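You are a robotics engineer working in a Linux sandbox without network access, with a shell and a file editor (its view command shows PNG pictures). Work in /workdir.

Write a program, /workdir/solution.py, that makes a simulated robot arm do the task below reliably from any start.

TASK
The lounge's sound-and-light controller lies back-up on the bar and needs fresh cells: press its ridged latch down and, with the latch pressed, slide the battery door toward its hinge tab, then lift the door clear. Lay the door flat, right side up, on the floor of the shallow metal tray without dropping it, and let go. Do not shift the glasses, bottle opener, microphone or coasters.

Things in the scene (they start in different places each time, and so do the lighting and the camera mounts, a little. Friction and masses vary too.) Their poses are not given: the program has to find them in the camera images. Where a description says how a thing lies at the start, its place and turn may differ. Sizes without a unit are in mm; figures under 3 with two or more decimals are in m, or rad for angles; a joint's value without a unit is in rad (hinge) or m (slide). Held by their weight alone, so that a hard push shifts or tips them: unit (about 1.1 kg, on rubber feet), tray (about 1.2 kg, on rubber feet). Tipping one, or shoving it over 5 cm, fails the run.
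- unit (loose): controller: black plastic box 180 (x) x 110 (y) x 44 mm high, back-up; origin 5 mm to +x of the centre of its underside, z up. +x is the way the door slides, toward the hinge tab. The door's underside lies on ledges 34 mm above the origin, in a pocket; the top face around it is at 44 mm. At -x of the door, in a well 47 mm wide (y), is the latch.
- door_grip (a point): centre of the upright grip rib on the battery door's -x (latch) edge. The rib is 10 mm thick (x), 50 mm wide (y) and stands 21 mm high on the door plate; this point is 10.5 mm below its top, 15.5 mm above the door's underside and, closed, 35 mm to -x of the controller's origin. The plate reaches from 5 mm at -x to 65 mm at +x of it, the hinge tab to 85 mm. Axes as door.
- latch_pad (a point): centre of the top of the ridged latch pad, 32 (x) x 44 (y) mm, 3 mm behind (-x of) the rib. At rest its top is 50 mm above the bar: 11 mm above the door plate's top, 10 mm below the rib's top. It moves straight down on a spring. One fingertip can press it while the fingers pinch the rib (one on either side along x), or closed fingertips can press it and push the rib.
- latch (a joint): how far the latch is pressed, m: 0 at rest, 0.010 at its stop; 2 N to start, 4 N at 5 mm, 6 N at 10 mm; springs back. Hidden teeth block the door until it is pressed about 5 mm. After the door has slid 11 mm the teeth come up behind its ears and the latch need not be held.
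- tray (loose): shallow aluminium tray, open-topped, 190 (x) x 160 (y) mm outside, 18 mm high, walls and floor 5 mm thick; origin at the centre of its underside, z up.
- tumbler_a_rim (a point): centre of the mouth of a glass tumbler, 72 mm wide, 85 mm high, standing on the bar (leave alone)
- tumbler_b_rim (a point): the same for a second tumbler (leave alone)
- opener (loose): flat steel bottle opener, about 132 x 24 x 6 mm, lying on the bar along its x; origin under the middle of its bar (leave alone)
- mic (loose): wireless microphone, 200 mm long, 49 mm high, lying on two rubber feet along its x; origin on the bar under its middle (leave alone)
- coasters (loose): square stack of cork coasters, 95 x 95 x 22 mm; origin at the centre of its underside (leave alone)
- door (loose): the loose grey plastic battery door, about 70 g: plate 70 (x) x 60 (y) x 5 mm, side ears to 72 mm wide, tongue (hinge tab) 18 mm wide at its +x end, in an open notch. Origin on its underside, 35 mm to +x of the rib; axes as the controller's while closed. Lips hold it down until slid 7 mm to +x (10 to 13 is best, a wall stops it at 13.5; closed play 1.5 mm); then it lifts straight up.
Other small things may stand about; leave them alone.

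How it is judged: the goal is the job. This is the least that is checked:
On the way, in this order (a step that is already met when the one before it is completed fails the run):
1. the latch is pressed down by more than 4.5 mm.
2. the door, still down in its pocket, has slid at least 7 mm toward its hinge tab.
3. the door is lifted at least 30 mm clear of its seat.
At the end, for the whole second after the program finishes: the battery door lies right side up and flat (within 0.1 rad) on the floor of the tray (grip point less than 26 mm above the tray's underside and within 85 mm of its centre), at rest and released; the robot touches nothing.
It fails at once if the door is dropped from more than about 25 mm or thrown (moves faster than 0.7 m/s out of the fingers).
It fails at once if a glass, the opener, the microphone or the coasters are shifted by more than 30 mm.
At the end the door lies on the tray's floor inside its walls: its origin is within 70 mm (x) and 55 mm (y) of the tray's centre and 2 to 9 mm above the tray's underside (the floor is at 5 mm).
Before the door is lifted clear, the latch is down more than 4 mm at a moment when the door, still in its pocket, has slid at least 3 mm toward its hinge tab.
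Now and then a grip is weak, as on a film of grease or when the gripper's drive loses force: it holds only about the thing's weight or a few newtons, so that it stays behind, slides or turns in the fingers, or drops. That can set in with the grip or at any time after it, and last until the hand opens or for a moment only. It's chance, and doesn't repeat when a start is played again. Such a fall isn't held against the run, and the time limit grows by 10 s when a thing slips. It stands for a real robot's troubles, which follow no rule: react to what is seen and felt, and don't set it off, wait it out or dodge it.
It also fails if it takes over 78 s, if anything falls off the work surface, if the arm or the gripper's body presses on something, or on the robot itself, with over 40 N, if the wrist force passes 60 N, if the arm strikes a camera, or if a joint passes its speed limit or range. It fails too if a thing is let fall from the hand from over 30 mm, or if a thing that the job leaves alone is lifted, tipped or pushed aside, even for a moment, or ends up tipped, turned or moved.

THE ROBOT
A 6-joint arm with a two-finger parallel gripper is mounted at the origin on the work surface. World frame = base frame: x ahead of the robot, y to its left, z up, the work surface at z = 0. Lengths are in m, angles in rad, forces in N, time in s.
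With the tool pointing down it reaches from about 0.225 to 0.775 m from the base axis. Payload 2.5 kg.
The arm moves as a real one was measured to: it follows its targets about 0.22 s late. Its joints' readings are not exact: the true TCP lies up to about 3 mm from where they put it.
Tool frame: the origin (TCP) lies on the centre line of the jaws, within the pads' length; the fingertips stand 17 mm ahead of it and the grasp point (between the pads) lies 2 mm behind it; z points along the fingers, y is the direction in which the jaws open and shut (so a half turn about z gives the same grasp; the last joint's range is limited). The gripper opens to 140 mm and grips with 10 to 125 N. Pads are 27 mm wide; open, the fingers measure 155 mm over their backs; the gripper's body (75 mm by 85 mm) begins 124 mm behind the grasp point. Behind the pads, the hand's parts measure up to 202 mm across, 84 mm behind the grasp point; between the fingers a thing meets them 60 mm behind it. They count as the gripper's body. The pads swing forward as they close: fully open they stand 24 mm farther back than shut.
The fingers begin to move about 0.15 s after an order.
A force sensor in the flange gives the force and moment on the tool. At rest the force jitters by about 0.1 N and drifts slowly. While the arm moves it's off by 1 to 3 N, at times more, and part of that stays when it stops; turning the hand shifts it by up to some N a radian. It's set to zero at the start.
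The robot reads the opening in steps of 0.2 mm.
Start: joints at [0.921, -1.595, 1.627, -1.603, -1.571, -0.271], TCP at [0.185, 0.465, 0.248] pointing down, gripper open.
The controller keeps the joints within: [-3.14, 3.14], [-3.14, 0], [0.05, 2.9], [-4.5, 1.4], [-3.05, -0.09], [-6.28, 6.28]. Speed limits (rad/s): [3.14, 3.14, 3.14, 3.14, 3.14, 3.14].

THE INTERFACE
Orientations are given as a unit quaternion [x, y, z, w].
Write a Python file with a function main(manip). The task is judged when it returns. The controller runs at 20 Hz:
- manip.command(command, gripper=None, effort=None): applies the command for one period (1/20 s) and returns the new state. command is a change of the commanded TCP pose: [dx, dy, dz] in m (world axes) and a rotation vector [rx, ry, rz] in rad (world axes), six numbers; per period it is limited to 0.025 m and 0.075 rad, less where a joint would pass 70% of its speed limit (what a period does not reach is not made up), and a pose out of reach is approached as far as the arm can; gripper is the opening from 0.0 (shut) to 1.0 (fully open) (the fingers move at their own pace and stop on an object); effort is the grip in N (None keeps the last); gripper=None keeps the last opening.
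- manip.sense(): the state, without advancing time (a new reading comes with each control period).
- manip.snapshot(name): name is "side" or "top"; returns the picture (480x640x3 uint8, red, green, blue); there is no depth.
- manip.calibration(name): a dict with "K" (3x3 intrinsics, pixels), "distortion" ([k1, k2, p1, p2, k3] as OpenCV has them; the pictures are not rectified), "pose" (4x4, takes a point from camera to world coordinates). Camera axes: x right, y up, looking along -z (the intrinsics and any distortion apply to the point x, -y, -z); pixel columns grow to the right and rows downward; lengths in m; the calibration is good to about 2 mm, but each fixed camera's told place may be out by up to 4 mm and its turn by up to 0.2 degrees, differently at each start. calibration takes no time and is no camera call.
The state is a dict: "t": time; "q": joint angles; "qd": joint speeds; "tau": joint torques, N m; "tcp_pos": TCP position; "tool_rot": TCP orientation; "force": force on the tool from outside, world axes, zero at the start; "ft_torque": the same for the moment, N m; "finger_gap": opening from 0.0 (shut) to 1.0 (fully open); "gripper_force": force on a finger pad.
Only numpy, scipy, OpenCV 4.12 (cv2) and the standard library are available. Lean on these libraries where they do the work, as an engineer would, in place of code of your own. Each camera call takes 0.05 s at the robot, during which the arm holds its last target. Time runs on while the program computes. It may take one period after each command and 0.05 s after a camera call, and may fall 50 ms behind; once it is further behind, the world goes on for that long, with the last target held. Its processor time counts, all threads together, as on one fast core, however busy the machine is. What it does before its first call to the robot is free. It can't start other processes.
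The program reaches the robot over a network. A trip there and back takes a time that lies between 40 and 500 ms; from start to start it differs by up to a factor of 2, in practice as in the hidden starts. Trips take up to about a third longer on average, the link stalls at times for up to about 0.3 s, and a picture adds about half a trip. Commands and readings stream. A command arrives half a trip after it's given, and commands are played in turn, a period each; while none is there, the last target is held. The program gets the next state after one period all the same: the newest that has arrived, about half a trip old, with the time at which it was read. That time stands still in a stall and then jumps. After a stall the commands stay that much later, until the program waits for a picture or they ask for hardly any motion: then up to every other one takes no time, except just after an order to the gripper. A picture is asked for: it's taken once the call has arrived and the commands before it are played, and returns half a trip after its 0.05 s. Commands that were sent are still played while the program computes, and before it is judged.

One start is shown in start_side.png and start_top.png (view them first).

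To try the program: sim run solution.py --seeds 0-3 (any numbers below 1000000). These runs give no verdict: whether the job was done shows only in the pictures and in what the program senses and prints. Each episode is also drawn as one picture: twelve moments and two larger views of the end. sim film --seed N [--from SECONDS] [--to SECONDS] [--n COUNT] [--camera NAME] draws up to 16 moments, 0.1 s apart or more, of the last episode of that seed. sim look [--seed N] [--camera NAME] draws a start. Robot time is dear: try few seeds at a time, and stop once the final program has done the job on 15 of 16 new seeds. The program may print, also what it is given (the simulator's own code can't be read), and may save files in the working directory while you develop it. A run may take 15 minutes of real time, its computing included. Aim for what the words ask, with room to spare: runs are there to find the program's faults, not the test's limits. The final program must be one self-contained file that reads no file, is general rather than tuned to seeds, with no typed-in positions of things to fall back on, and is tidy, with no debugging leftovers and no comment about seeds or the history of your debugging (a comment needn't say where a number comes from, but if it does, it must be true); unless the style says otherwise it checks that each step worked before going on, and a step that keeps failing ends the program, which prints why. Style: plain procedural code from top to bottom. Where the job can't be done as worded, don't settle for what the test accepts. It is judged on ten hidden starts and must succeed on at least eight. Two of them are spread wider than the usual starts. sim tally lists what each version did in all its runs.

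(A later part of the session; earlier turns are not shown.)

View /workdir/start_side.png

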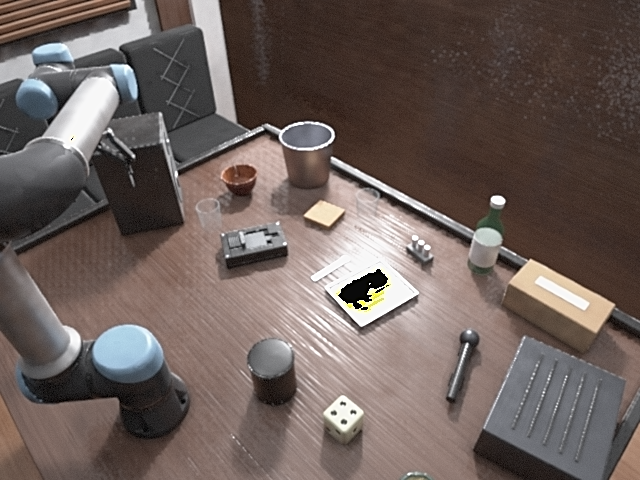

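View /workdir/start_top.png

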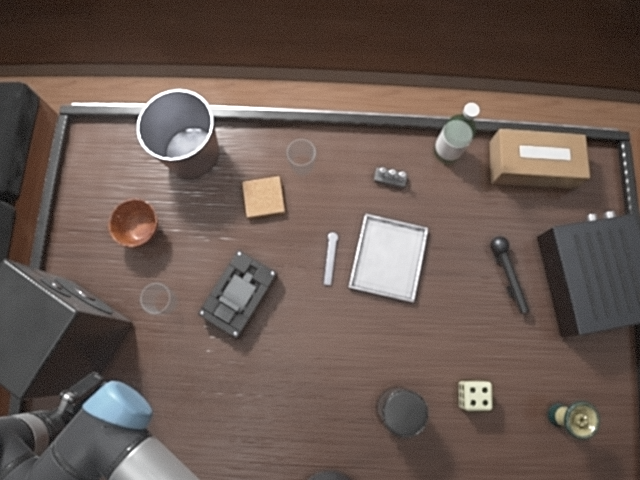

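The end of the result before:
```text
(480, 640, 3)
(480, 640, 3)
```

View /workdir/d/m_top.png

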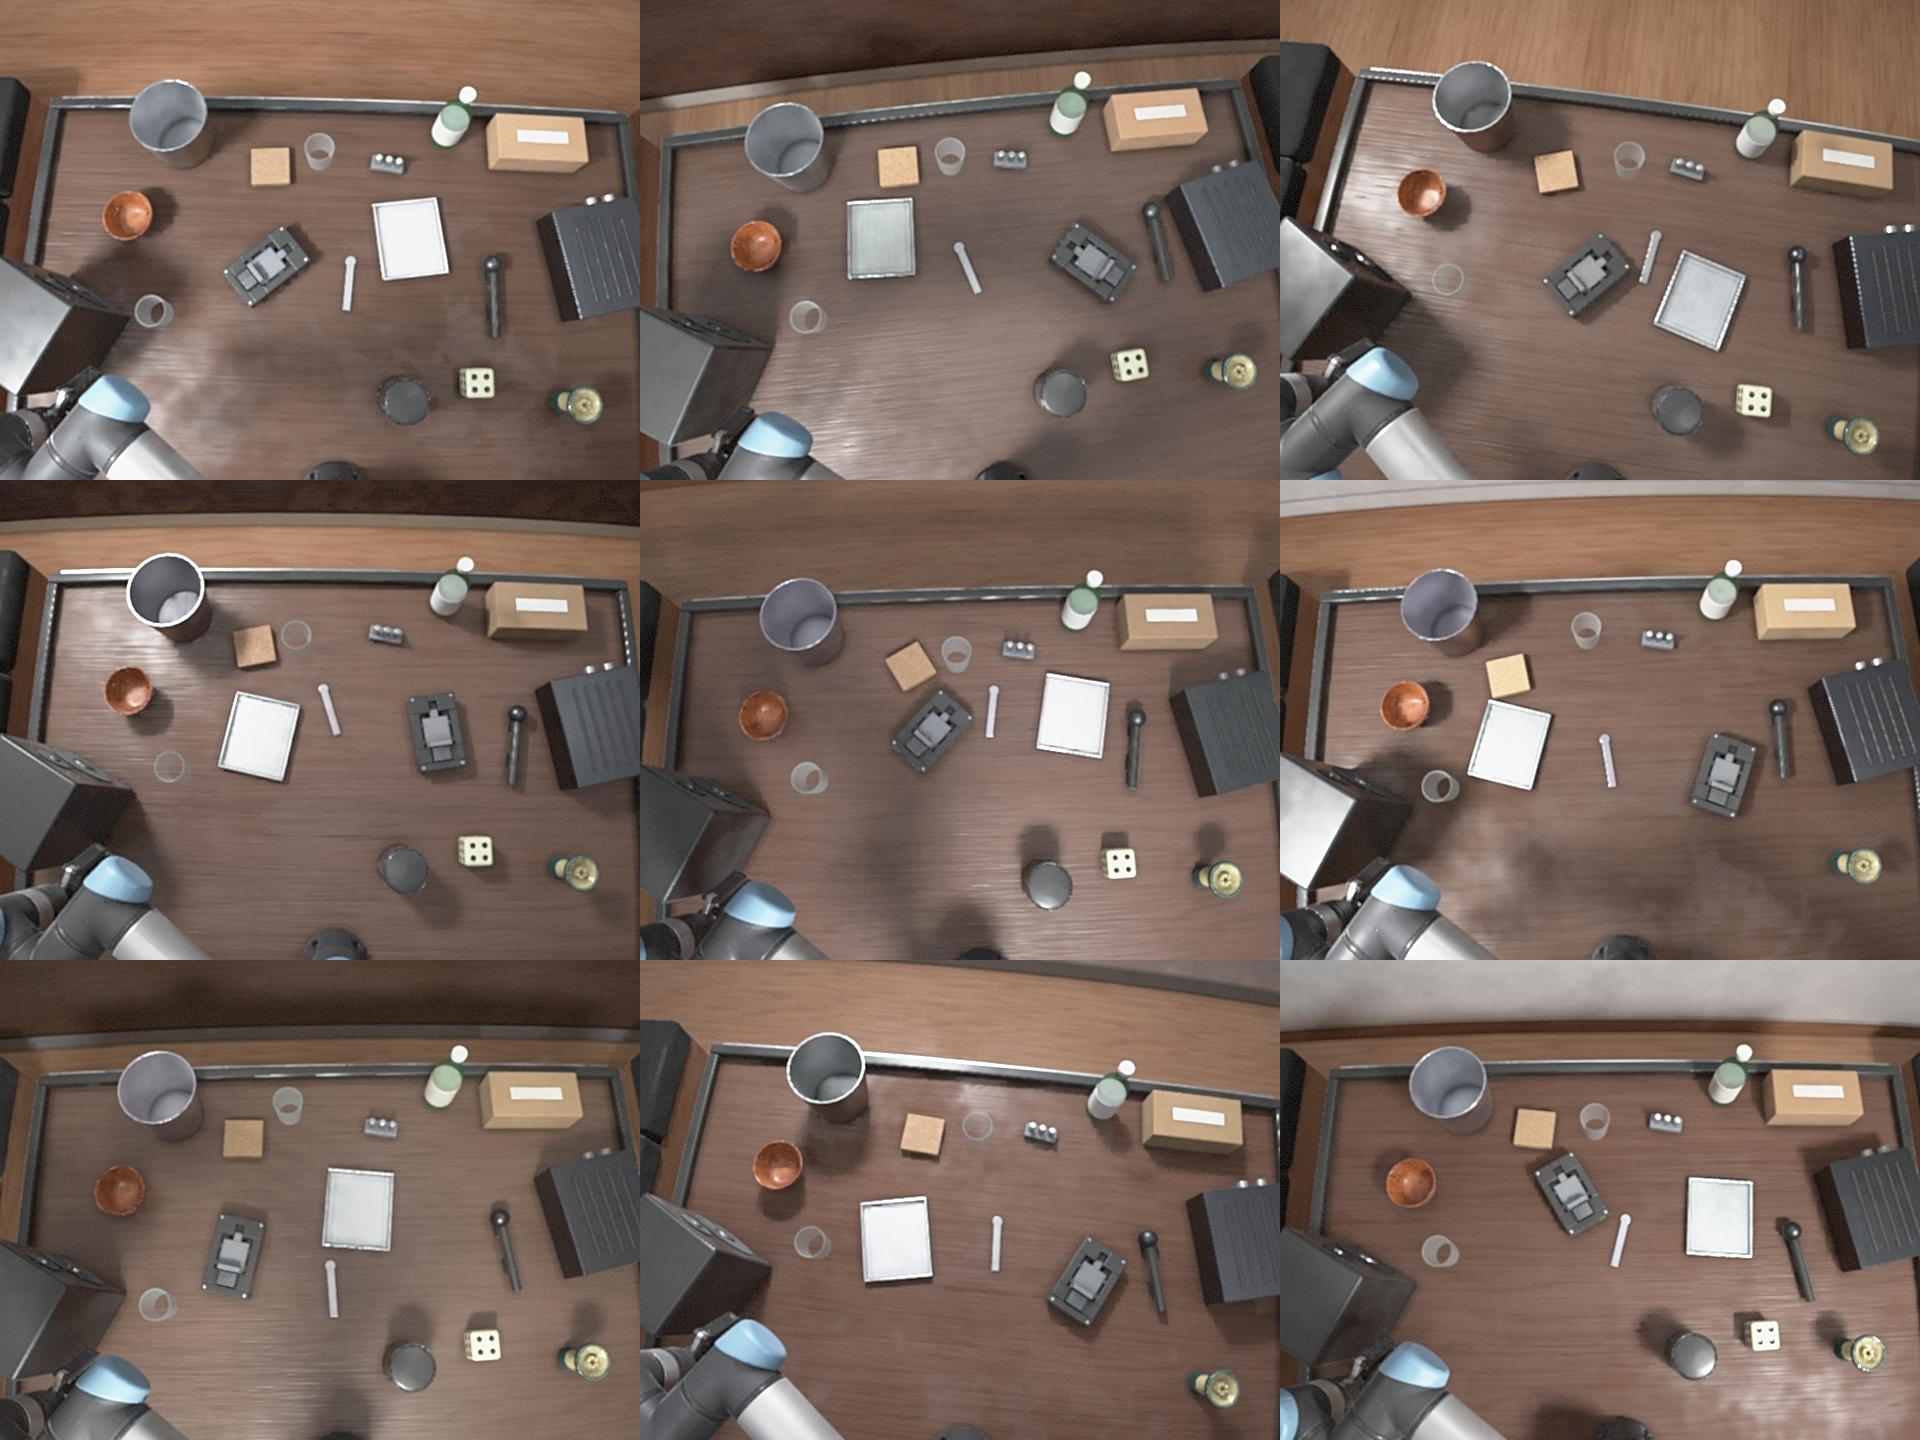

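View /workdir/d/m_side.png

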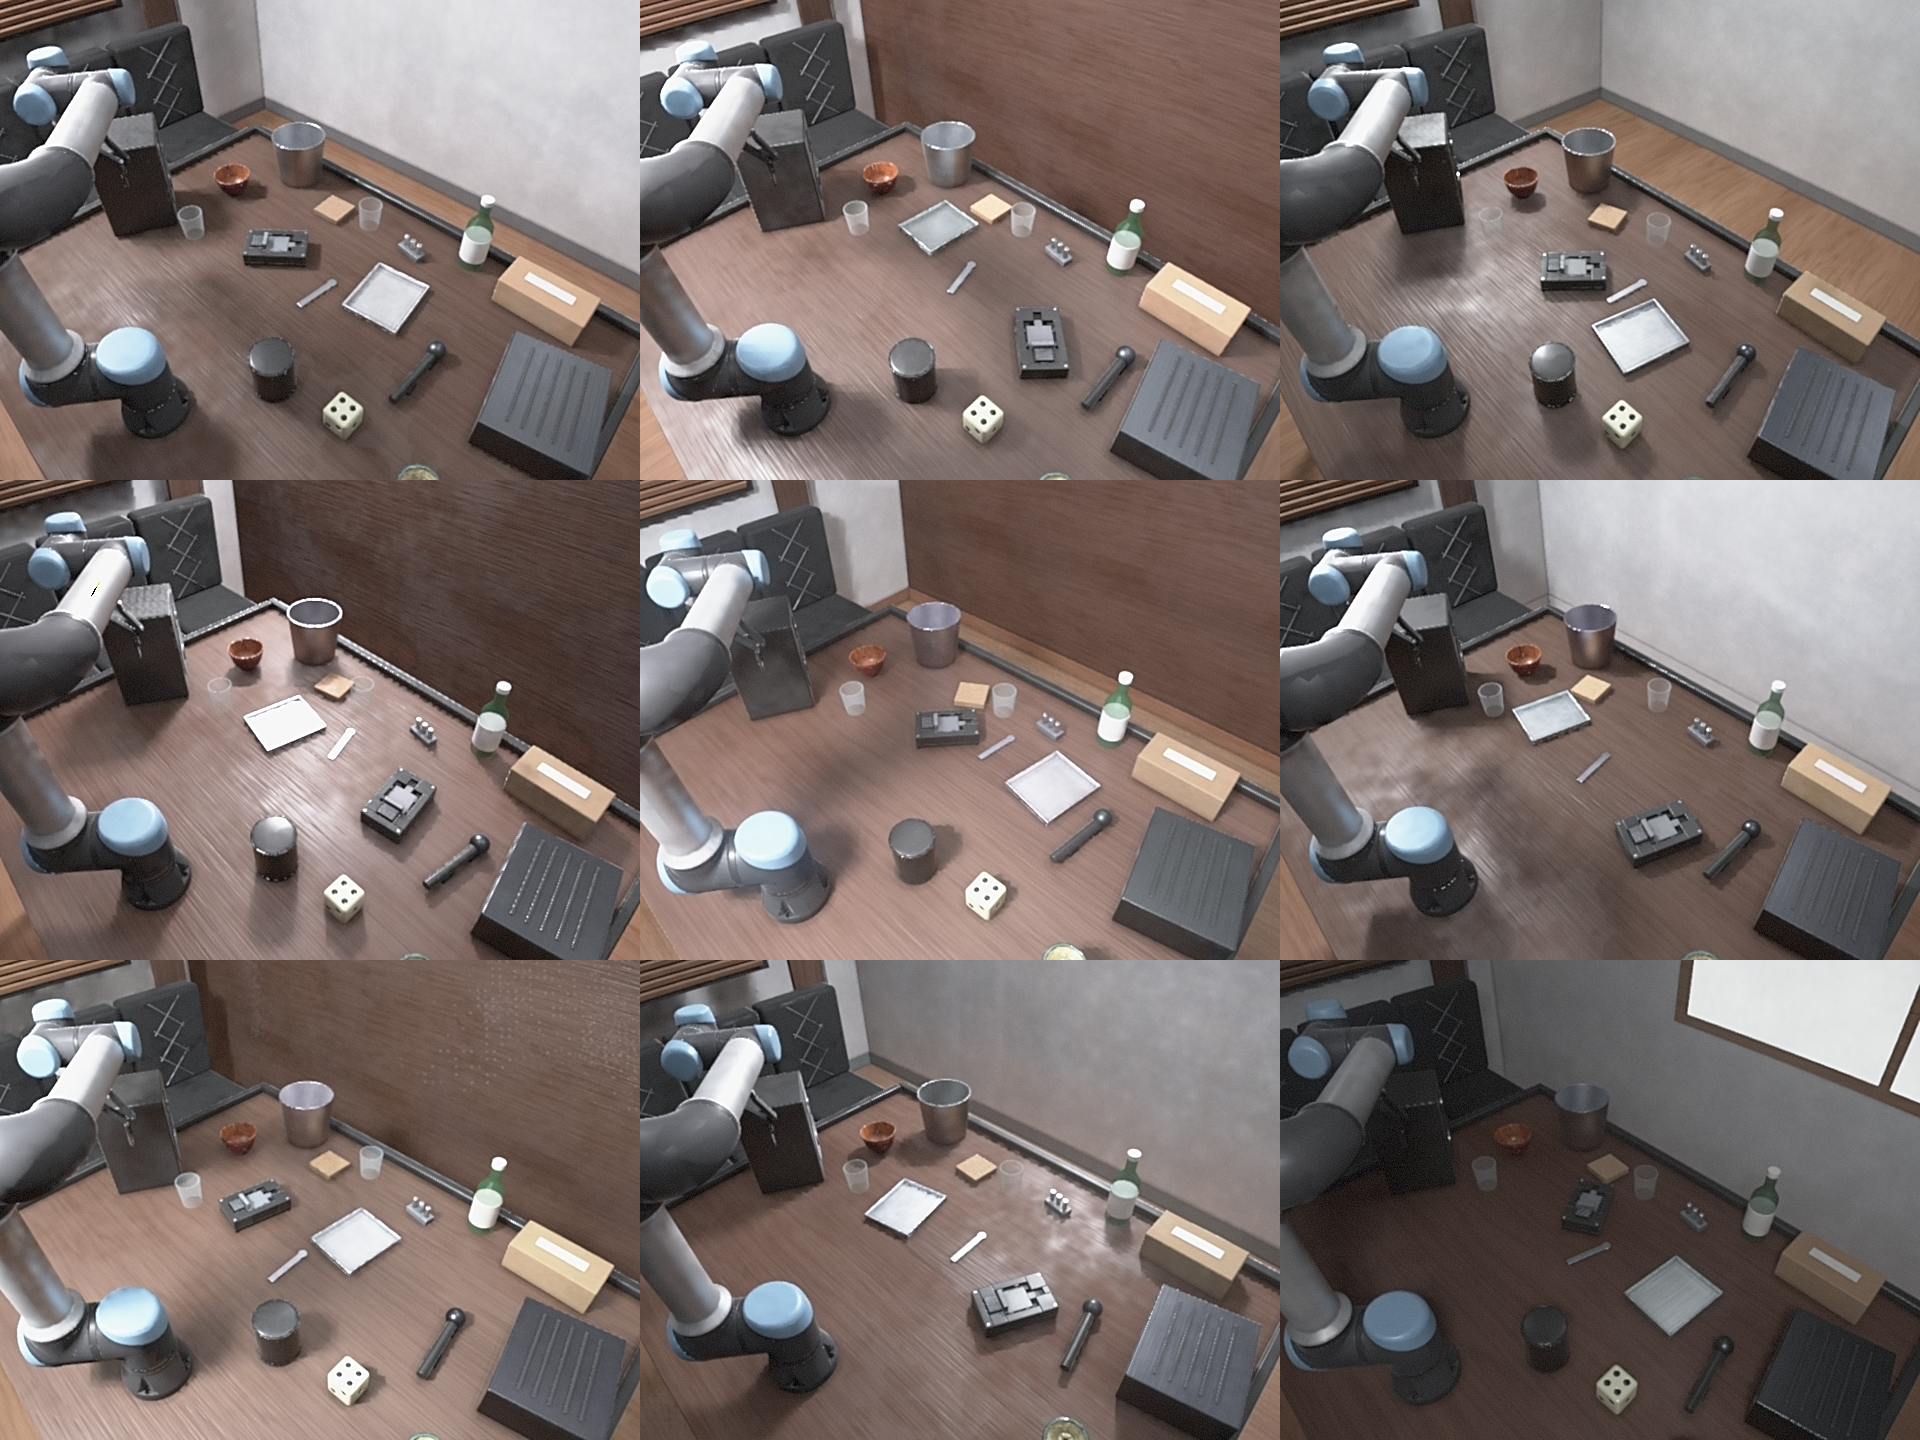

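```bash
cd /workdir; cat > grab.py <<'E'
import numpy as np, time, os
def main(manip):
    d={}
    s=manip.sense()
    for n in ('top','side'):
        c=manip.calibration(n)
        for k in c: d[n+'_'+k]=np.array(c[k])
        d[n]=manip.snapshot(n)
    i=0
    while os.path.exists(f'/workdir/d/cap_{i}.npz'): i+=1
    np.savez(f'/workdir/d/cap_{i}.npz',**d)
    print(i,s,manip.sense()['t'])
    if i==0: print({k:v for k,v in d.items() if '_' in k})
E
time sim run grab.py --seeds 0-7; ls d pics; sim tally
```

```text
seed 0: ran (2.33 s)
  peaks (forces smoothed over 0.04 s; joint_speed as a share of its limit): {'wrist_N': 0.02, 'joint_speed': 0.0}
  printed:
    3 {'t': 0.0, 'q': array([ 0.9207  , -1.5945  ,  1.6272  , -1.6035  , -1.5708  , -0.271308]), 'qd': array([ 0.00036163, -0.00034859, -0.00074914, -0.00026614, -0.00051472,
            0.00023083]), 'tau': array([ 6.60859865e-03, -2.25473243e+01, -2.37053380e+01, -2.64524375e+00,
           -2.67542934e-03,  3.19389506e-03]), 'tcp_pos': array([0.18489998, 0.46456475, 0.24819886]), 'tool_rot': array([8.27585331e-01, 5.61339933e-01, 2.32655015e-06, 1.15472174e-06]), 'force': array([0., 0., 0.]), 'ft_torque': array([-4.01364811e-05, -5.64733112e-04,  3.41612933e-04]), 'gripper_force': 0.0, 'finger_gap': 0.9997499999999999} 0.8667
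seed 1: ran (2.05 s)
  peaks (forces smoothed over 0.04 s; joint_speed as a share of its limit): {'wrist_N': 0.02, 'joint_speed': 0.0}
  printed:
    1 {'t': 0.0, 'q': array([ 0.9207  , -1.5945  ,  1.6272  , -1.6035  , -1.5708  , -0.271296]), 'qd': array([-8.54801637e-05, -3.34042562e-05, -6.53780774e-04, -2.39589764e-05,
            7.29461804e-04,  7.94985732e-04]), 'tau': array([ 8.33481278e-03, -2.25577627e+01, -2.37013982e+01, -2.64406159e+00,
            6.12097367e-03,  7.42264756e-03]), 'tcp_pos': array([0.18489998, 0.46456475, 0.24819886]), 'tool_rot': array([8.27588699e-01, 5.61334967e-01, 2.32655707e-06, 1.15470778e-06]), 'force': array([0., 0., 0.]), 'ft_torque': array([0.00654558, 0.00436347, 0.00246645]), 'gripper_force': 0.0, 'finger_gap': 0.9997499999999999} 0.6417
seed 2: ran (2.02 s)
  peaks (forces smoothed over 0.04 s; joint_speed as a share of its limit): {'wrist_N': 0.02, 'joint_speed': 0.0}
  printed:
    0 {'t': 0.0, 'q': array([ 0.9207  , -1.5945  ,  1.6272  , -1.6035  , -1.5708  , -0.271296]), 'qd': array([-0.00016611, -0.00043709,  0.0003095 ,  0.00023623,  0.00041617,
           -0.00024459]), 'tau': array([ 6.63719519e-03, -2.25647796e+01, -2.37056491e+01, -2.64540244e+00,
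           -1.95312665e-03, -5.72427504e-03]), 'tcp_pos': array([0.18489998, 0.46456475, 0.24819886]), 'tool_rot': array([8.27588699e-01, 5.61334967e-01, 2.32655707e-06, 1.15470778e-06]), 'force': array([0., 0., 0.]), 'ft_torque': array([-0.00010048,  0.00095093,  0.00071709]), 'gripper_force': 0.0, 'finger_gap': 0.9997499999999999} 0.6167
    {'top_K': array([[501.11090191,   0.        , 321.30838636],
           [  0.        , 501.11090191, 238.21977812],
           [  0.        ,   0.        ,   1.        ]]), 'top_distortion': array([-0.11369582,  0.        ,  0.        ,  0.        ,  0.        ]), 'top_pose': array([[ 1.37762720e-01,  9.66277346e-01, -2.17553494e-01,
             3.26080101e-01],
           [-9.90465257e-01,  1.34418946e-01, -3.01682374e-02,
             3.10278539e-02],
           [ 9.24268992e-05,  2.19635236e-01,  9.75582059e-01,
             1.18845534e+00],
           [ 0.00000000e+00,  0.00000000e+00,  0.00000000e+00,
             1.00000000e+00]]), 'side_K': array([[472.73186245,   0.        , 323.99440353],
           [  0.        , 472.73186245, 242.73248623],
           [  0.        ,   0.        ,   1.        ]]), 'side_distortion': array([-0.08191565,  0.        ,  0.        ,  0.        ,  0.        ]), 'side_pose': array([[ 0.7141151 ,  0.45967934, -0.52795316, -0.10542538],
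           [-0.6997854 ,  0.48863313, -0.52109313, -0.62258612],
           [ 0.01843966,  0.74157438,  0.67061719,  0.9752217 ],
           [ 0.        ,  0.        ,  0.        ,  1.        ]])}
seed 3: ran (2.1 s)
  peaks (forces smoothed over 0.04 s; joint_speed as a share of its limit): {'wrist_N': 0.02, 'joint_speed': 0.0}
  printed:
    2 {'t': 0.0, 'q': array([ 0.9207  , -1.5945  ,  1.6272  , -1.6035  , -1.5708  , -0.271296]), 'qd': array([-2.72588161e-04,  1.75669101e-04, -3.08985359e-05,  3.64937286e-04,
           -1.03329541e-04, -9.27553421e-05]), 'tau': array([-2.52888909e-05, -2.25765685e+01, -2.37074424e+01, -2.63647179e+00,
            1.80324117e-03, -1.13176898e-03]), 'tcp_pos': array([0.18489998, 0.46456475, 0.24819886]), 'tool_rot': array([8.27588699e-01, 5.61334967e-01, 2.32655707e-06, 1.15470778e-06]), 'force': array([0., 0., 0.]), 'ft_torque': array([-0.00515297,  0.0008071 ,  0.00392824]), 'gripper_force': 0.0, 'finger_gap': 0.9997499999999999} 0.6833
seed 4: ran (2.03 s)
  peaks (forces smoothed over 0.04 s; joint_speed as a share of its limit): {'wrist_N': 0.02, 'joint_speed': 0.0}
  printed:
    5 {'t': 0.0, 'q': array([ 0.9207  , -1.5945  ,  1.6272  , -1.6035  , -1.5708  , -0.271296]), 'qd': array([-3.23504993e-05,  5.72533734e-06, -2.85563024e-04, -2.85655120e-04,
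           -2.74021896e-04,  3.84630184e-04]), 'tau': array([ 5.24895246e-03, -2.25709559e+01, -2.37074781e+01, -2.64224570e+00,
           -9.07209929e-03, -4.34626078e-03]), 'tcp_pos': array([0.18489998, 0.46456475, 0.24819886]), 'tool_rot': array([8.27588699e-01, 5.61334967e-01, 2.32655707e-06, 1.15470778e-06]), 'force': array([0., 0., 0.]), 'ft_torque': array([ 0.0009141 , -0.00170966,  0.00800039]), 'gripper_force': 0.0, 'finger_gap': 0.9997499999999999} 0.625
seed 5: ran (2.18 s)
  peaks (forces smoothed over 0.04 s; joint_speed as a share of its limit): {'wrist_N': 0.02, 'joint_speed': 0.0}
  printed:
    7 {'t': 0.0, 'q': array([ 0.9207  , -1.5945  ,  1.6272  , -1.6035  , -1.5708  , -0.271308]), 'qd': array([ 0.000214  ,  0.00053499, -0.00041687, -0.00057413,  0.00022367,
            0.00022066]), 'tau': array([ 6.03633823e-03, -2.25855454e+01, -2.37154512e+01, -2.63857674e+00,
           -1.12085959e-02,  3.71578360e-03]), 'tcp_pos': array([0.18489998, 0.46456475, 0.24819886]), 'tool_rot': array([8.27585331e-01, 5.61339933e-01, 2.32655015e-06, 1.15472174e-06]), 'force': array([0., 0., 0.]), 'ft_torque': array([-0.00769951, -0.002708  , -0.00065688]), 'gripper_force': 0.0, 'finger_gap': 0.9997499999999999} 0.7417
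seed 6: ran (1.97 s)
  peaks (forces smoothed over 0.04 s; joint_speed as a share of its limit): {'wrist_N': 0.02, 'joint_speed': 0.0}
  printed:
    4 {'t': 0.0, 'q': array([ 0.9207  , -1.5945  ,  1.6272  , -1.6035  , -1.5708  , -0.271296]), 'qd': array([-3.11215760e-04,  4.10067399e-04, -5.40241133e-05, -3.36706469e-04,
           -1.82738418e-04,  4.32866437e-04]), 'tau': array([ 2.77365352e-03, -2.25717960e+01, -2.37061758e+01, -2.63478592e+00,
            5.66514885e-03,  3.56929612e-03]), 'tcp_pos': array([0.18489998, 0.46456475, 0.24819886]), 'tool_rot': array([8.27588699e-01, 5.61334967e-01, 2.32655707e-06, 1.15470778e-06]), 'force': array([0., 0., 0.]), 'ft_torque': array([ 0.00095233, -0.00515263,  0.00355293]), 'gripper_force': 0.0, 'finger_gap': 0.9997499999999999} 0.575
seed 7: ran (2.04 s)
  peaks (forces smoothed over 0.04 s; joint_speed as a share of its limit): {'wrist_N': 0.02, 'joint_speed': 0.0}
  printed:
    6 {'t': 0.0, 'q': array([ 0.9207  , -1.5945  ,  1.6272  , -1.603512, -1.5708  , -0.271308]), 'qd': array([-2.19513034e-04, -1.22956768e-04, -6.74942916e-05,  6.11787634e-05,
            5.60523702e-04, -1.42908422e-04]), 'tau': array([ 5.04225521e-03, -2.25628212e+01, -2.37126278e+01, -2.62719440e+00,
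           -8.05260552e-03, -1.10604827e-02]), 'tcp_pos': array([0.18490235, 0.46456788, 0.24820006]), 'tool_rot': array([ 8.27585331e-01,  5.61339933e-01,  8.01303666e-06, -7.59402376e-07]), 'force': array([0., 0., 0.]), 'ft_torque': array([ 0.00607199, -0.00211644, -0.00560629]), 'gripper_force': 0.0, 'finger_gap': 0.9997499999999999} 0.6333
8 run
d:
cap_0.npz
cap_1.npz
cap_2.npz
cap_3.npz
cap_4.npz
cap_5.npz
cap_6.npz
cap_7.npz
look_0_side.png
look_0_top.png
look_10_side.png
look_10_top.png
look_11_side.png
look_11_top.png
look_12_side.png
look_12_top.png
look_13_side.png
look_13_top.png
look_14_side.png
look_14_top.png
look_15_side.png
look_15_top.png
look_1_side.png
look_1_top.png
look_2_side.png
look_2_top.png
look_3_side.png
look_3_top.png
look_4_side.png
look_4_top.png
look_5_side.png
look_5_top.png
look_6_side.png
look_6_top.png
look_7_side.png
look_7_top.png
look_8_side.png
look_8_top.png
look_9_side.png
look_9_top.png
m_side.png
m_top.png

pics:
look_1.png
look_10.png
look_11.png
look_12.png
look_13.png
look_14.png
look_15.png
look_16.png
look_17.png
look_18.png
look_19.png
look_2.png
look_20.png
look_21.png
look_22.png
look_23.png
look_24.png
look_25.png
look_26.png
look_27.png
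look_28.png
look_29.png
look_3.png
look_30.png
look_31.png
look_32.png
look_33.png
look_34.png
look_35.png
look_4.png
look_5.png
look_6.png
look_7.png
look_8.png
look_9.png
version 1, grab.py: 8 runs, on seeds 0-7; peak wrist force 0 N, highest fall 0 mm, largest shift of a thing to be left alone 0 mm
The program as it stands hasn't run.

real	0m6.755s
user	0m0.028s
sys	0m0.000s
```

```bash
cd /workdir; cat > u.py <<'E'
import numpy as np, cv2
def load(i):
    d=np.load(f'/workdir/d/cap_{i}.npz')
    return {n:(d[n],{k:d[n+'_'+k] for k in('K','distortion','pose')}) for n in('top','side')}
def project(cal,P):
    T=cal['pose'];p=(P-T[:3,3])@T[:3,:3]
    x=p[...,0]/-p[...,2];y=p[...,1]/p[...,2]
    k=cal['distortion'];r=x*x+y*y;f=1+k[0]*r+k[1]*r*r+k[4]*r**3
    K=cal['K'];return np.stack([K[0,0]*x*f+K[0,2],K[1,1]*y*f+K[1,2]],-1)
def patch(im,cal,c,yaw,z,hx,hy,res,interp=cv2.INTER_CUBIC):
    u,v=np.meshgrid(np.arange(-hx,hx+1e-9,res),np.arange(hy,-hy-1e-9,-res))
    P=np.stack([c[0]+u*np.cos(yaw)-v*np.sin(yaw),c[1]+u*np.sin(yaw)+v*np.cos(yaw),0*u+z],-1)
    m=project(cal,P).astype(np.float32)
    return cv2.remap(im,m[...,0],m[...,1],interp)
E
python3 -c "
from u import *
o=[patch(*load(i)['top'],(0.5,0),0,0.044,0.3,0.5,0.00125) for i in range(8)]
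cv2.imwrite('d/a.png',np.vstack([np.hstack(o[:4]),np.hstack(o[4:])])[...,::-1])
for i in range(8): print(load(i)['top'][1]['pose'][:3,3],load(i)['side'][1]['pose'][:3,3])
"
```

View /workdir/d/a.png

```text
[0.3260801  0.03102785 1.18845534] [-0.10542538 -0.62258612  0.9752217 ]
[0.33001445 0.05873007 1.18944372] [-0.08987124 -0.63226408  0.96745305]
[0.35521797 0.02738818 1.22178722] [-0.08883188 -0.62131652  0.96372366]
[0.32818134 0.03880906 1.20596802] [-0.10629363 -0.62990681  0.97187089]
[0.32551012 0.04283568 1.18648778] [-0.10394374 -0.60806158  0.9568486 ]
[0.34629391 0.02984495 1.21410303] [-0.11324164 -0.62009343  0.96550216]
[0.31537969 0.03899118 1.19740021] [-0.11316461 -0.63694776  0.96449148]
[0.33281538 0.03843547 1.22119989] [-0.09882481 -0.63251319  0.9846303 ]
```

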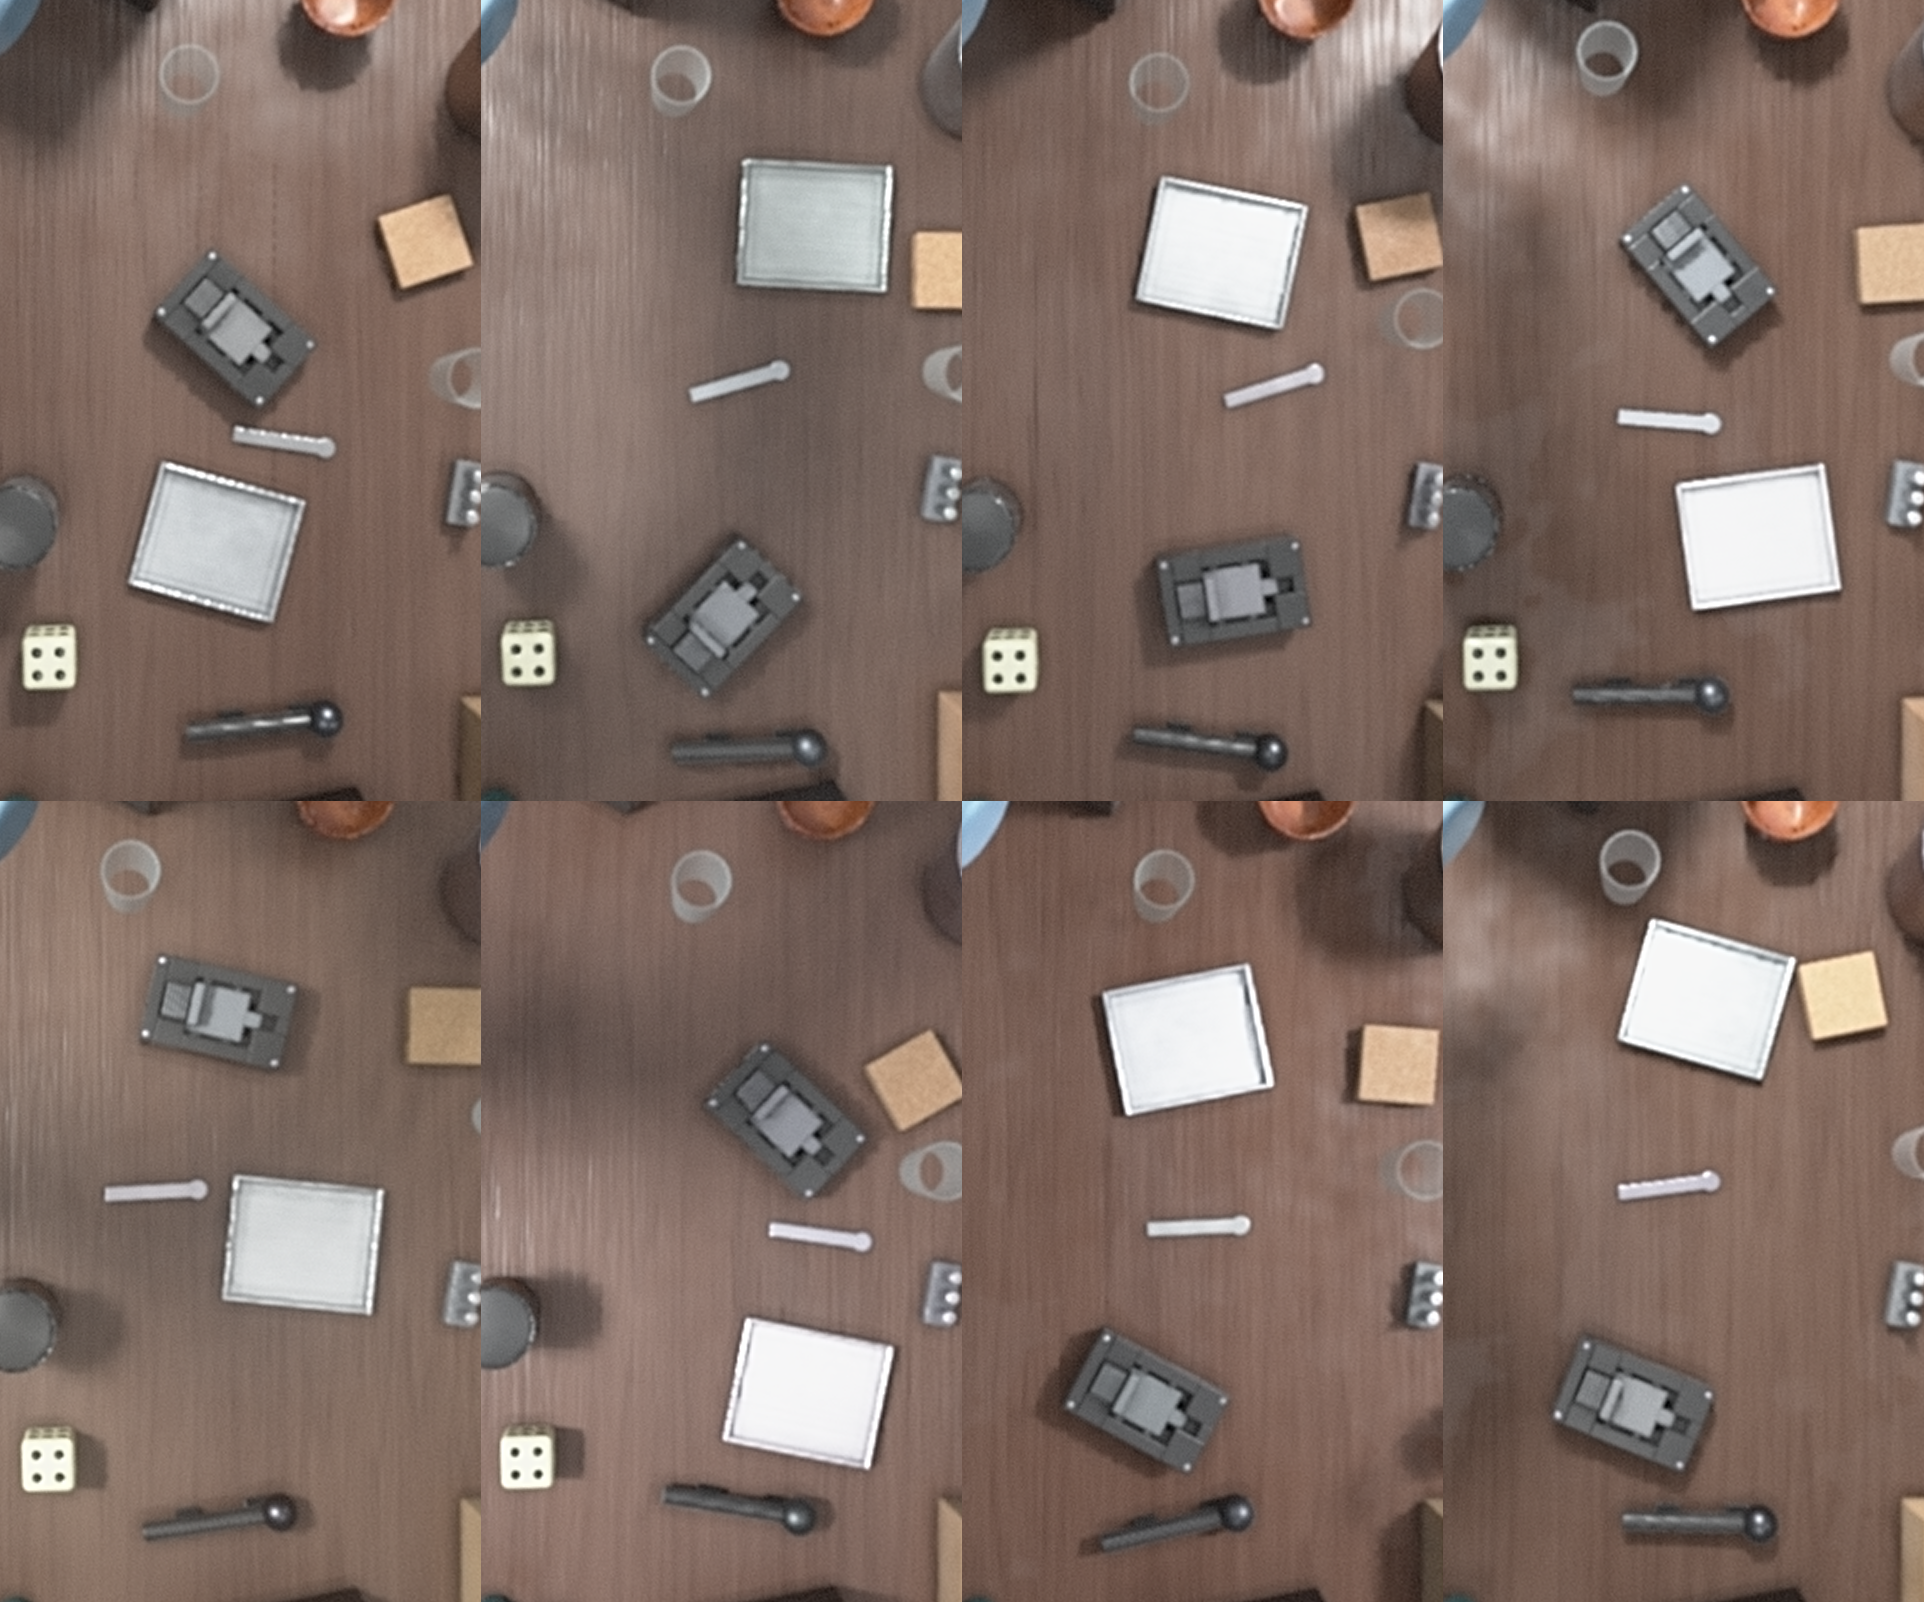

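```bash
cd /workdir; cat > t1.py <<'E'
from u import *
pts={0:[(212,256),(161,312),(259,400),(309,344)],1:[(651,636),(705,691),(795,597),(741,545)],2:[(1163,565),(1173,639),(1305,621),(1295,546)],3:[(1685,189),(1627,238),(1711,339),(1770,290)],
4:[(162,960),(146,1034),(275,1062),(290,989)],5:[(764,1048),(712,1102),(808,1193),(860,1138)],6:[(1107,1337),(1071,1404),(1186,1466),(1222,1401)],7:[(1587,1346),(1559,1415),(1679,1464),(1708,1395)]}
o=[];o2=[];G=[]
for i,p in pts.items():
    p=np.array(p,float)-[481*(i%4),801*(i//4)]
    W=np.c_[0.2+p[:,0]*.00125,0.5-p[:,1]*.00125]
    im,cal=load(i)['top']
    for k in range(4):
        g=patch(im,cal,W[k],0,.044,.005,.005,.00025).astype(float).mean(2)
        g=cv2.GaussianBlur(g,(0,0),4);y,x=np.unravel_index(g.argmax(),g.shape);W[k]+=[(x-20)*.00025,(20-y)*.00025]
    c=W.mean(0);d=(W[2]+W[3]-W[0]-W[1])/2;e=(W[0]+W[3]-W[1]-W[2])/2;yaw=np.arctan2(d[1],d[0])
    print(i,c,yaw,np.linalg.norm(d),np.linalg.norm(e))
    o.append(patch(im,cal,c,yaw,.044,.11,.075,.0005));o2.append(patch(*load(i)['side'],c,yaw,.044,.11,.075,.0005))
m=np.mean(o,0).astype(np.uint8)
f=lambda o:np.vstack([np.hstack(o[:4]),np.hstack(o[4:])])
cv2.imwrite('d/a.png',np.vstack([f(o),f(o2)])[...,::-1])
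m=cv2.resize(m,None,fx=3,fy=3,interpolation=cv2.INTER_CUBIC)
for x in range(-100,101,10): cv2.putText(m,str(x),(661+x*6-10,15),0,.4,(255,255,0));cv2.line(m,(661+x*6,20),(661+x*6,40),(255,255,0))
for x in range(-70,71,10): cv2.putText(m,str(x),(5,451-x*6),0,.4,(255,255,0));cv2.line(m,(30,451-x*6),(50,451-x*6),(255,255,0))
cv2.imwrite('d/b.png',m[...,::-1])
E
python3 t1.py
```

View /workdir/d/a.png

View /workdir/d/b.png

```text
0 [0.49425   0.0906875] -0.7367474448677259 0.1653935174817924 0.09406488784344562
1 [ 0.5020625 -0.2728125] 0.8090751158127266 0.16427159294899413 0.0935389290616479
2 [ 0.54075   -0.2405625] 0.14649644456958041 0.1652702805255682 0.0944186984924067
3 [0.519     0.1701875] -0.8740184263868955 0.1647838072293513 0.09396350687900056
4 [0.4720625 0.2375   ] -0.22424768855653704 0.16526290607695354 0.09366337664743891
5 [0.581125  0.1009375] -0.7548118917865481 0.16474454657135082 0.09347200449867332
6 [ 0.431    -0.251375] -0.49486624790774225 0.16476669111200845 0.09419428061193524
7 [ 0.437  -0.2545] -0.38671923137269965 0.16438997080114107 0.09382763452203195
```

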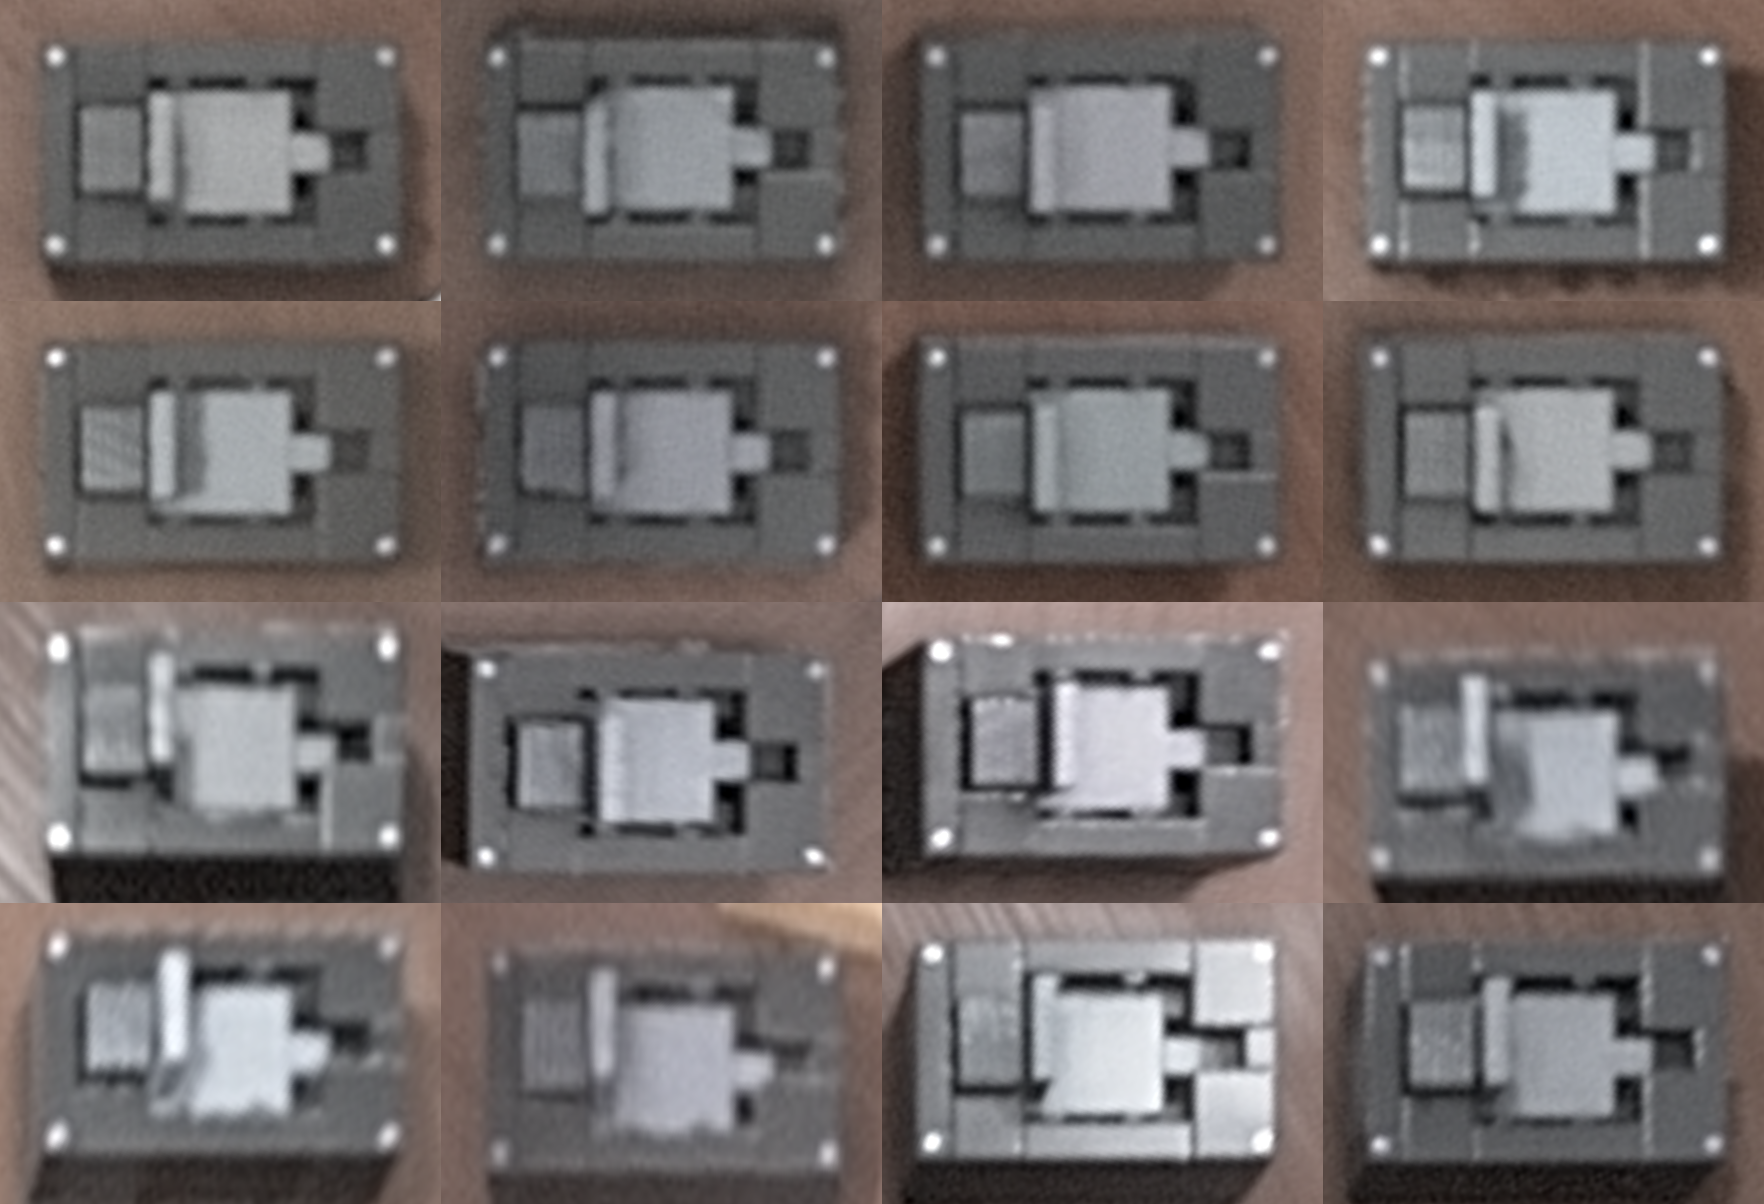

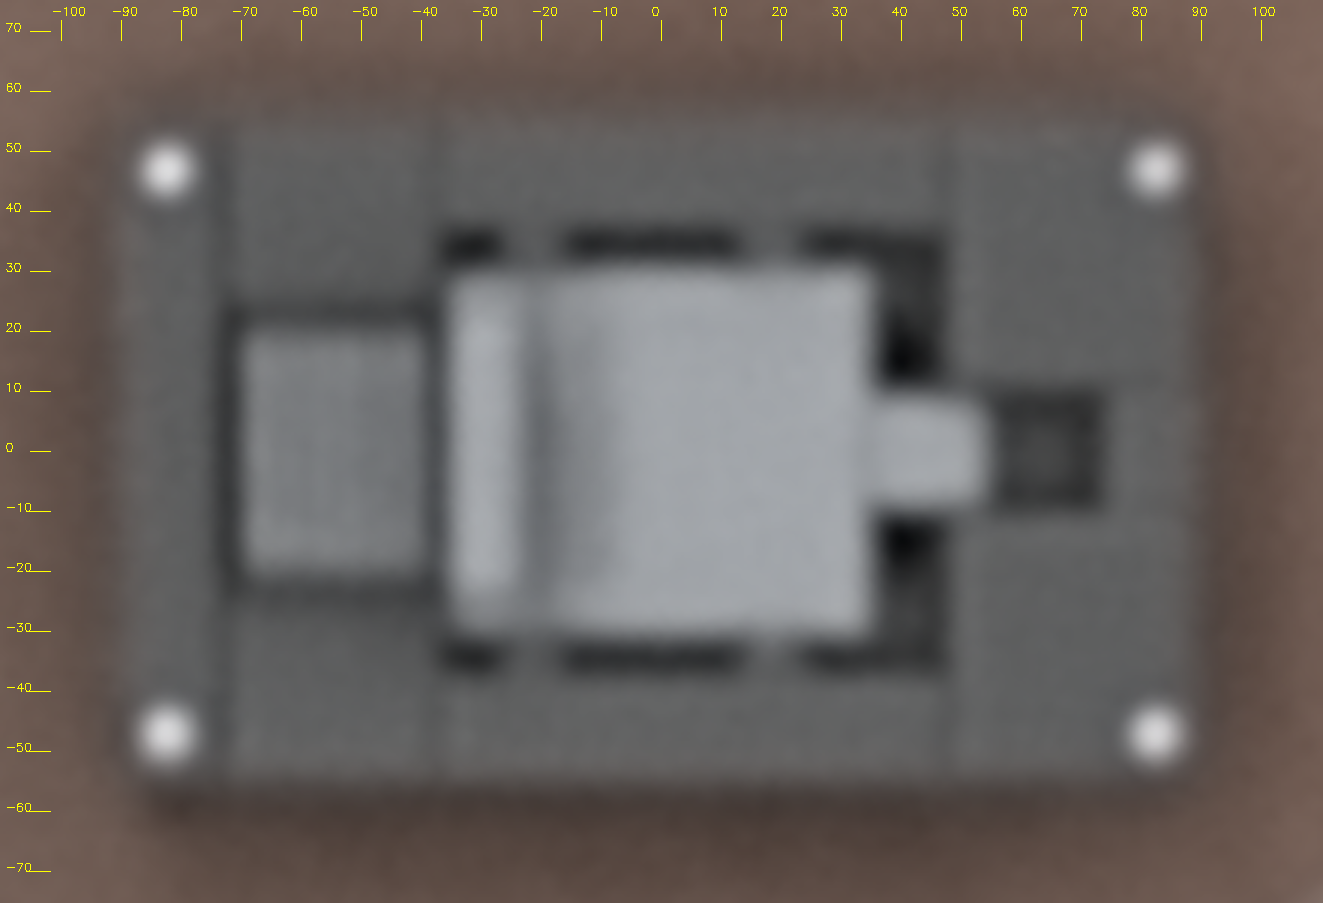

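```bash
cd /workdir; cat > vis.py <<'E'
import cv2
import numpy as np
from scipy.optimize import minimize
from scipy.spatial.transform import Rotation

MM = 0.001
UNIT_TOP = 44 * MM
TRAY_TOP = 18 * MM

def heading(yaw):
    return np.array([np.cos(yaw), np.sin(yaw), 0.0])

def to_world(pose, points):
    """Points of a thing that stands level at pose (x, y, yaw), in world coordinates."""
    return np.asarray(points) @ Rotation.from_euler("z", pose[2]).as_matrix().T + [pose[0], pose[1], 0.0]

def sample(image, cal, points):
    """The image's values at a 2-D array of world points."""
    local = (points - cal["pose"][:3, 3]) @ cal["pose"][:3, :3]
    x, y = local[..., 0] / -local[..., 2], local[..., 1] / local[..., 2]
    k1, k2, p1, p2, k3 = cal["distortion"]
    r2 = x * x + y * y
    radial = 1 + r2 * (k1 + r2 * (k2 + r2 * k3))
    u = cal["K"][0, 0] * (x * radial + 2 * p1 * x * y + p2 * (r2 + 2 * x * x)) + cal["K"][0, 2]
    v = cal["K"][1, 1] * (y * radial + 2 * p2 * x * y + p1 * (r2 + 2 * y * y)) + cal["K"][1, 2]
    return cv2.remap(image, u.astype(np.float32), v.astype(np.float32), cv2.INTER_LINEAR, borderMode=cv2.BORDER_REPLICATE)

def grid(half_x, half_y, z, pitch):
    nx, ny = round(half_x / pitch), round(half_y / pitch)
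    x, y = np.meshgrid(np.arange(-nx, nx + 1) * pitch, np.arange(-ny, ny + 1) * pitch)
    return np.stack([x, y, np.full_like(x, z)], axis=-1)

def paint(points, ground, patches):
    from scipy.special import ndtr
    x, y = points[..., 0] / MM, points[..., 1] / MM
    look = np.full(x.shape, float(ground))
    for x0, x1, y0, y1, grey in patches:
        cover = (ndtr((x - x0) / 1.5) - ndtr((x - x1) / 1.5)) * (ndtr((y - y0) / 1.5) - ndtr((y - y1) / 1.5))
        look += cover * (grey - look)
    return look.astype(np.float32)

SCREWS=[(x-3.5,x+3.5,y-3.5,y+3.5,220) for x in(-82.5,82.5) for y in(-47,47)]
UNIT_LOOK=[(-37,47,-37,37,45),(47,74,-10,10,55),(-73,-37,-24,24,60),(-70,-38,-22,22,120),(-35,35,-30,30,160),(35,55,-9,9,160)]+SCREWS
TRAY_LOOK=[(-95,95,-80,80,220)]

def correlation(a, b):
    a, b = a - a.mean(), b - b.mean()
    return float((a * b).sum() / np.sqrt((a * a).sum() * (b * b).sum() + 1e-9))

def search(image, cal, half, z, ground, patches, turn):
    pitch=3*MM
    centre=np.array([0.5,0.0])
    area=grid(0.62,0.62,z,pitch)
    flat=sample(image,cal,area+[*centre,0])
    n=flat.shape[0]//2
    template=paint(grid(*half,z,pitch),ground,patches)
    best=(-1,None)
    for yaw in np.arange(0,turn,np.radians(6)):
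        turned=cv2.warpAffine(flat,cv2.getRotationMatrix2D((n,n),np.degrees(yaw),1),flat.shape)
        _,score,_,corner=cv2.minMaxLoc(cv2.matchTemplate(turned,template,cv2.TM_CCOEFF_NORMED))
        if score>best[0]:
            local=(np.array(corner)+np.array(template.shape[::-1])//2-n)*pitch
            best=(score,np.array([*to_world((*centre,yaw),[*local,0])[:2],yaw]))
    return best

def refine(image,cal,points,look,pose):
    scale=np.array([3*MM,3*MM,0.04])
    r=minimize(lambda d:-correlation(sample(image,cal,to_world(pose+d*scale,points)),look),np.zeros(3),method='Nelder-Mead',options=dict(initial_simplex=np.vstack([np.zeros(3),np.eye(3)]),xatol=0.02,fatol=1e-4))
    return -r.fun,pose+r.x*scale
E
cat > t2.py <<'E'
from vis import *
from u import load
import time
cv2.setNumThreads(1)
for i in range(8):
    im,cal=load(i)['top'];t=time.time()
    g=im.astype(np.float32).mean(2)
    s,p=search(g,cal,(.088,.053),.044,95,UNIT_LOOK,2*np.pi)
    pts=grid(.088,.053,.044,.0015);look=paint(pts,95,UNIT_LOOK)
    pts[(pts[...,0]>-.036)&(pts[...,0]<.06)&(abs(pts[...,1])<.034),2]=.039
    s2,p2=refine(g,cal,pts,look,p)
    ims,cs=load(i)['side'];s3,p3=refine(ims.astype(np.float32).mean(2),cs,pts,look,p2)
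    b=im.min(2).astype(np.float32)
    s4,p4=search(b,cal,(.112,.097),.018,80,TRAY_LOOK,np.pi)
    print(i,*[np.round(v,4) for v in(s,s2,p2,s3,(p3-p2)*1000,s4,p4)],time.time()-t)
E
python3 t2.py
```

```text
0 0.9227 0.9312 [0.4942 0.0905 5.5439] 0.6891 [ 5.6488  3.5437 -5.4062] 0.8938 [ 0.4729 -0.1805  2.8274] 0.3005397319793701
1 0.8651 0.8891 [ 0.5022 -0.2734  0.8138] 0.7964 [ 1.2673 -5.8314 -6.4553] 0.8989 [0.6229 0.2224 3.0369] 0.29408955574035645
2 0.8913 0.9379 [ 0.5407 -0.2408  0.151 ] 0.727 [ 2.8463  4.3076 -6.0555] 0.9395 [0.5276 0.1874 2.9322] 0.2929096221923828
3 0.7854 0.8411 [0.5192 0.1704 5.4077] 0.6632 [-4.3866 -4.7758  0.2508] 0.9609 [ 0.6    -0.1765  0.1047] 0.29184508323669434
4 0.8534 0.8851 [0.4724 0.2376 6.0586] 0.7598 [ 3.7698  5.5198 -5.8876] 0.9611 [ 0.5845 -0.0571  3.0369] 0.28939127922058105
5 0.8818 0.9097 [0.5815 0.1009 5.5265] 0.7589 [-1.7057 -3.0214  0.4509] 0.966 [ 0.6136 -0.245   2.9322] 0.2931499481201172
6 0.9044 0.9316 [ 0.4311 -0.2518  5.7896] 0.5736 [ 0.5045  3.5431 -7.9001] 0.9494 [0.4869 0.2058 0.2094] 0.28476595878601074
7 0.8873 0.9271 [ 0.4375 -0.255   5.8962] 0.8286 [ 2.941   1.2029 -4.9015] 0.9419 [0.5331 0.2574 2.8274] 0.2807140350341797
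```

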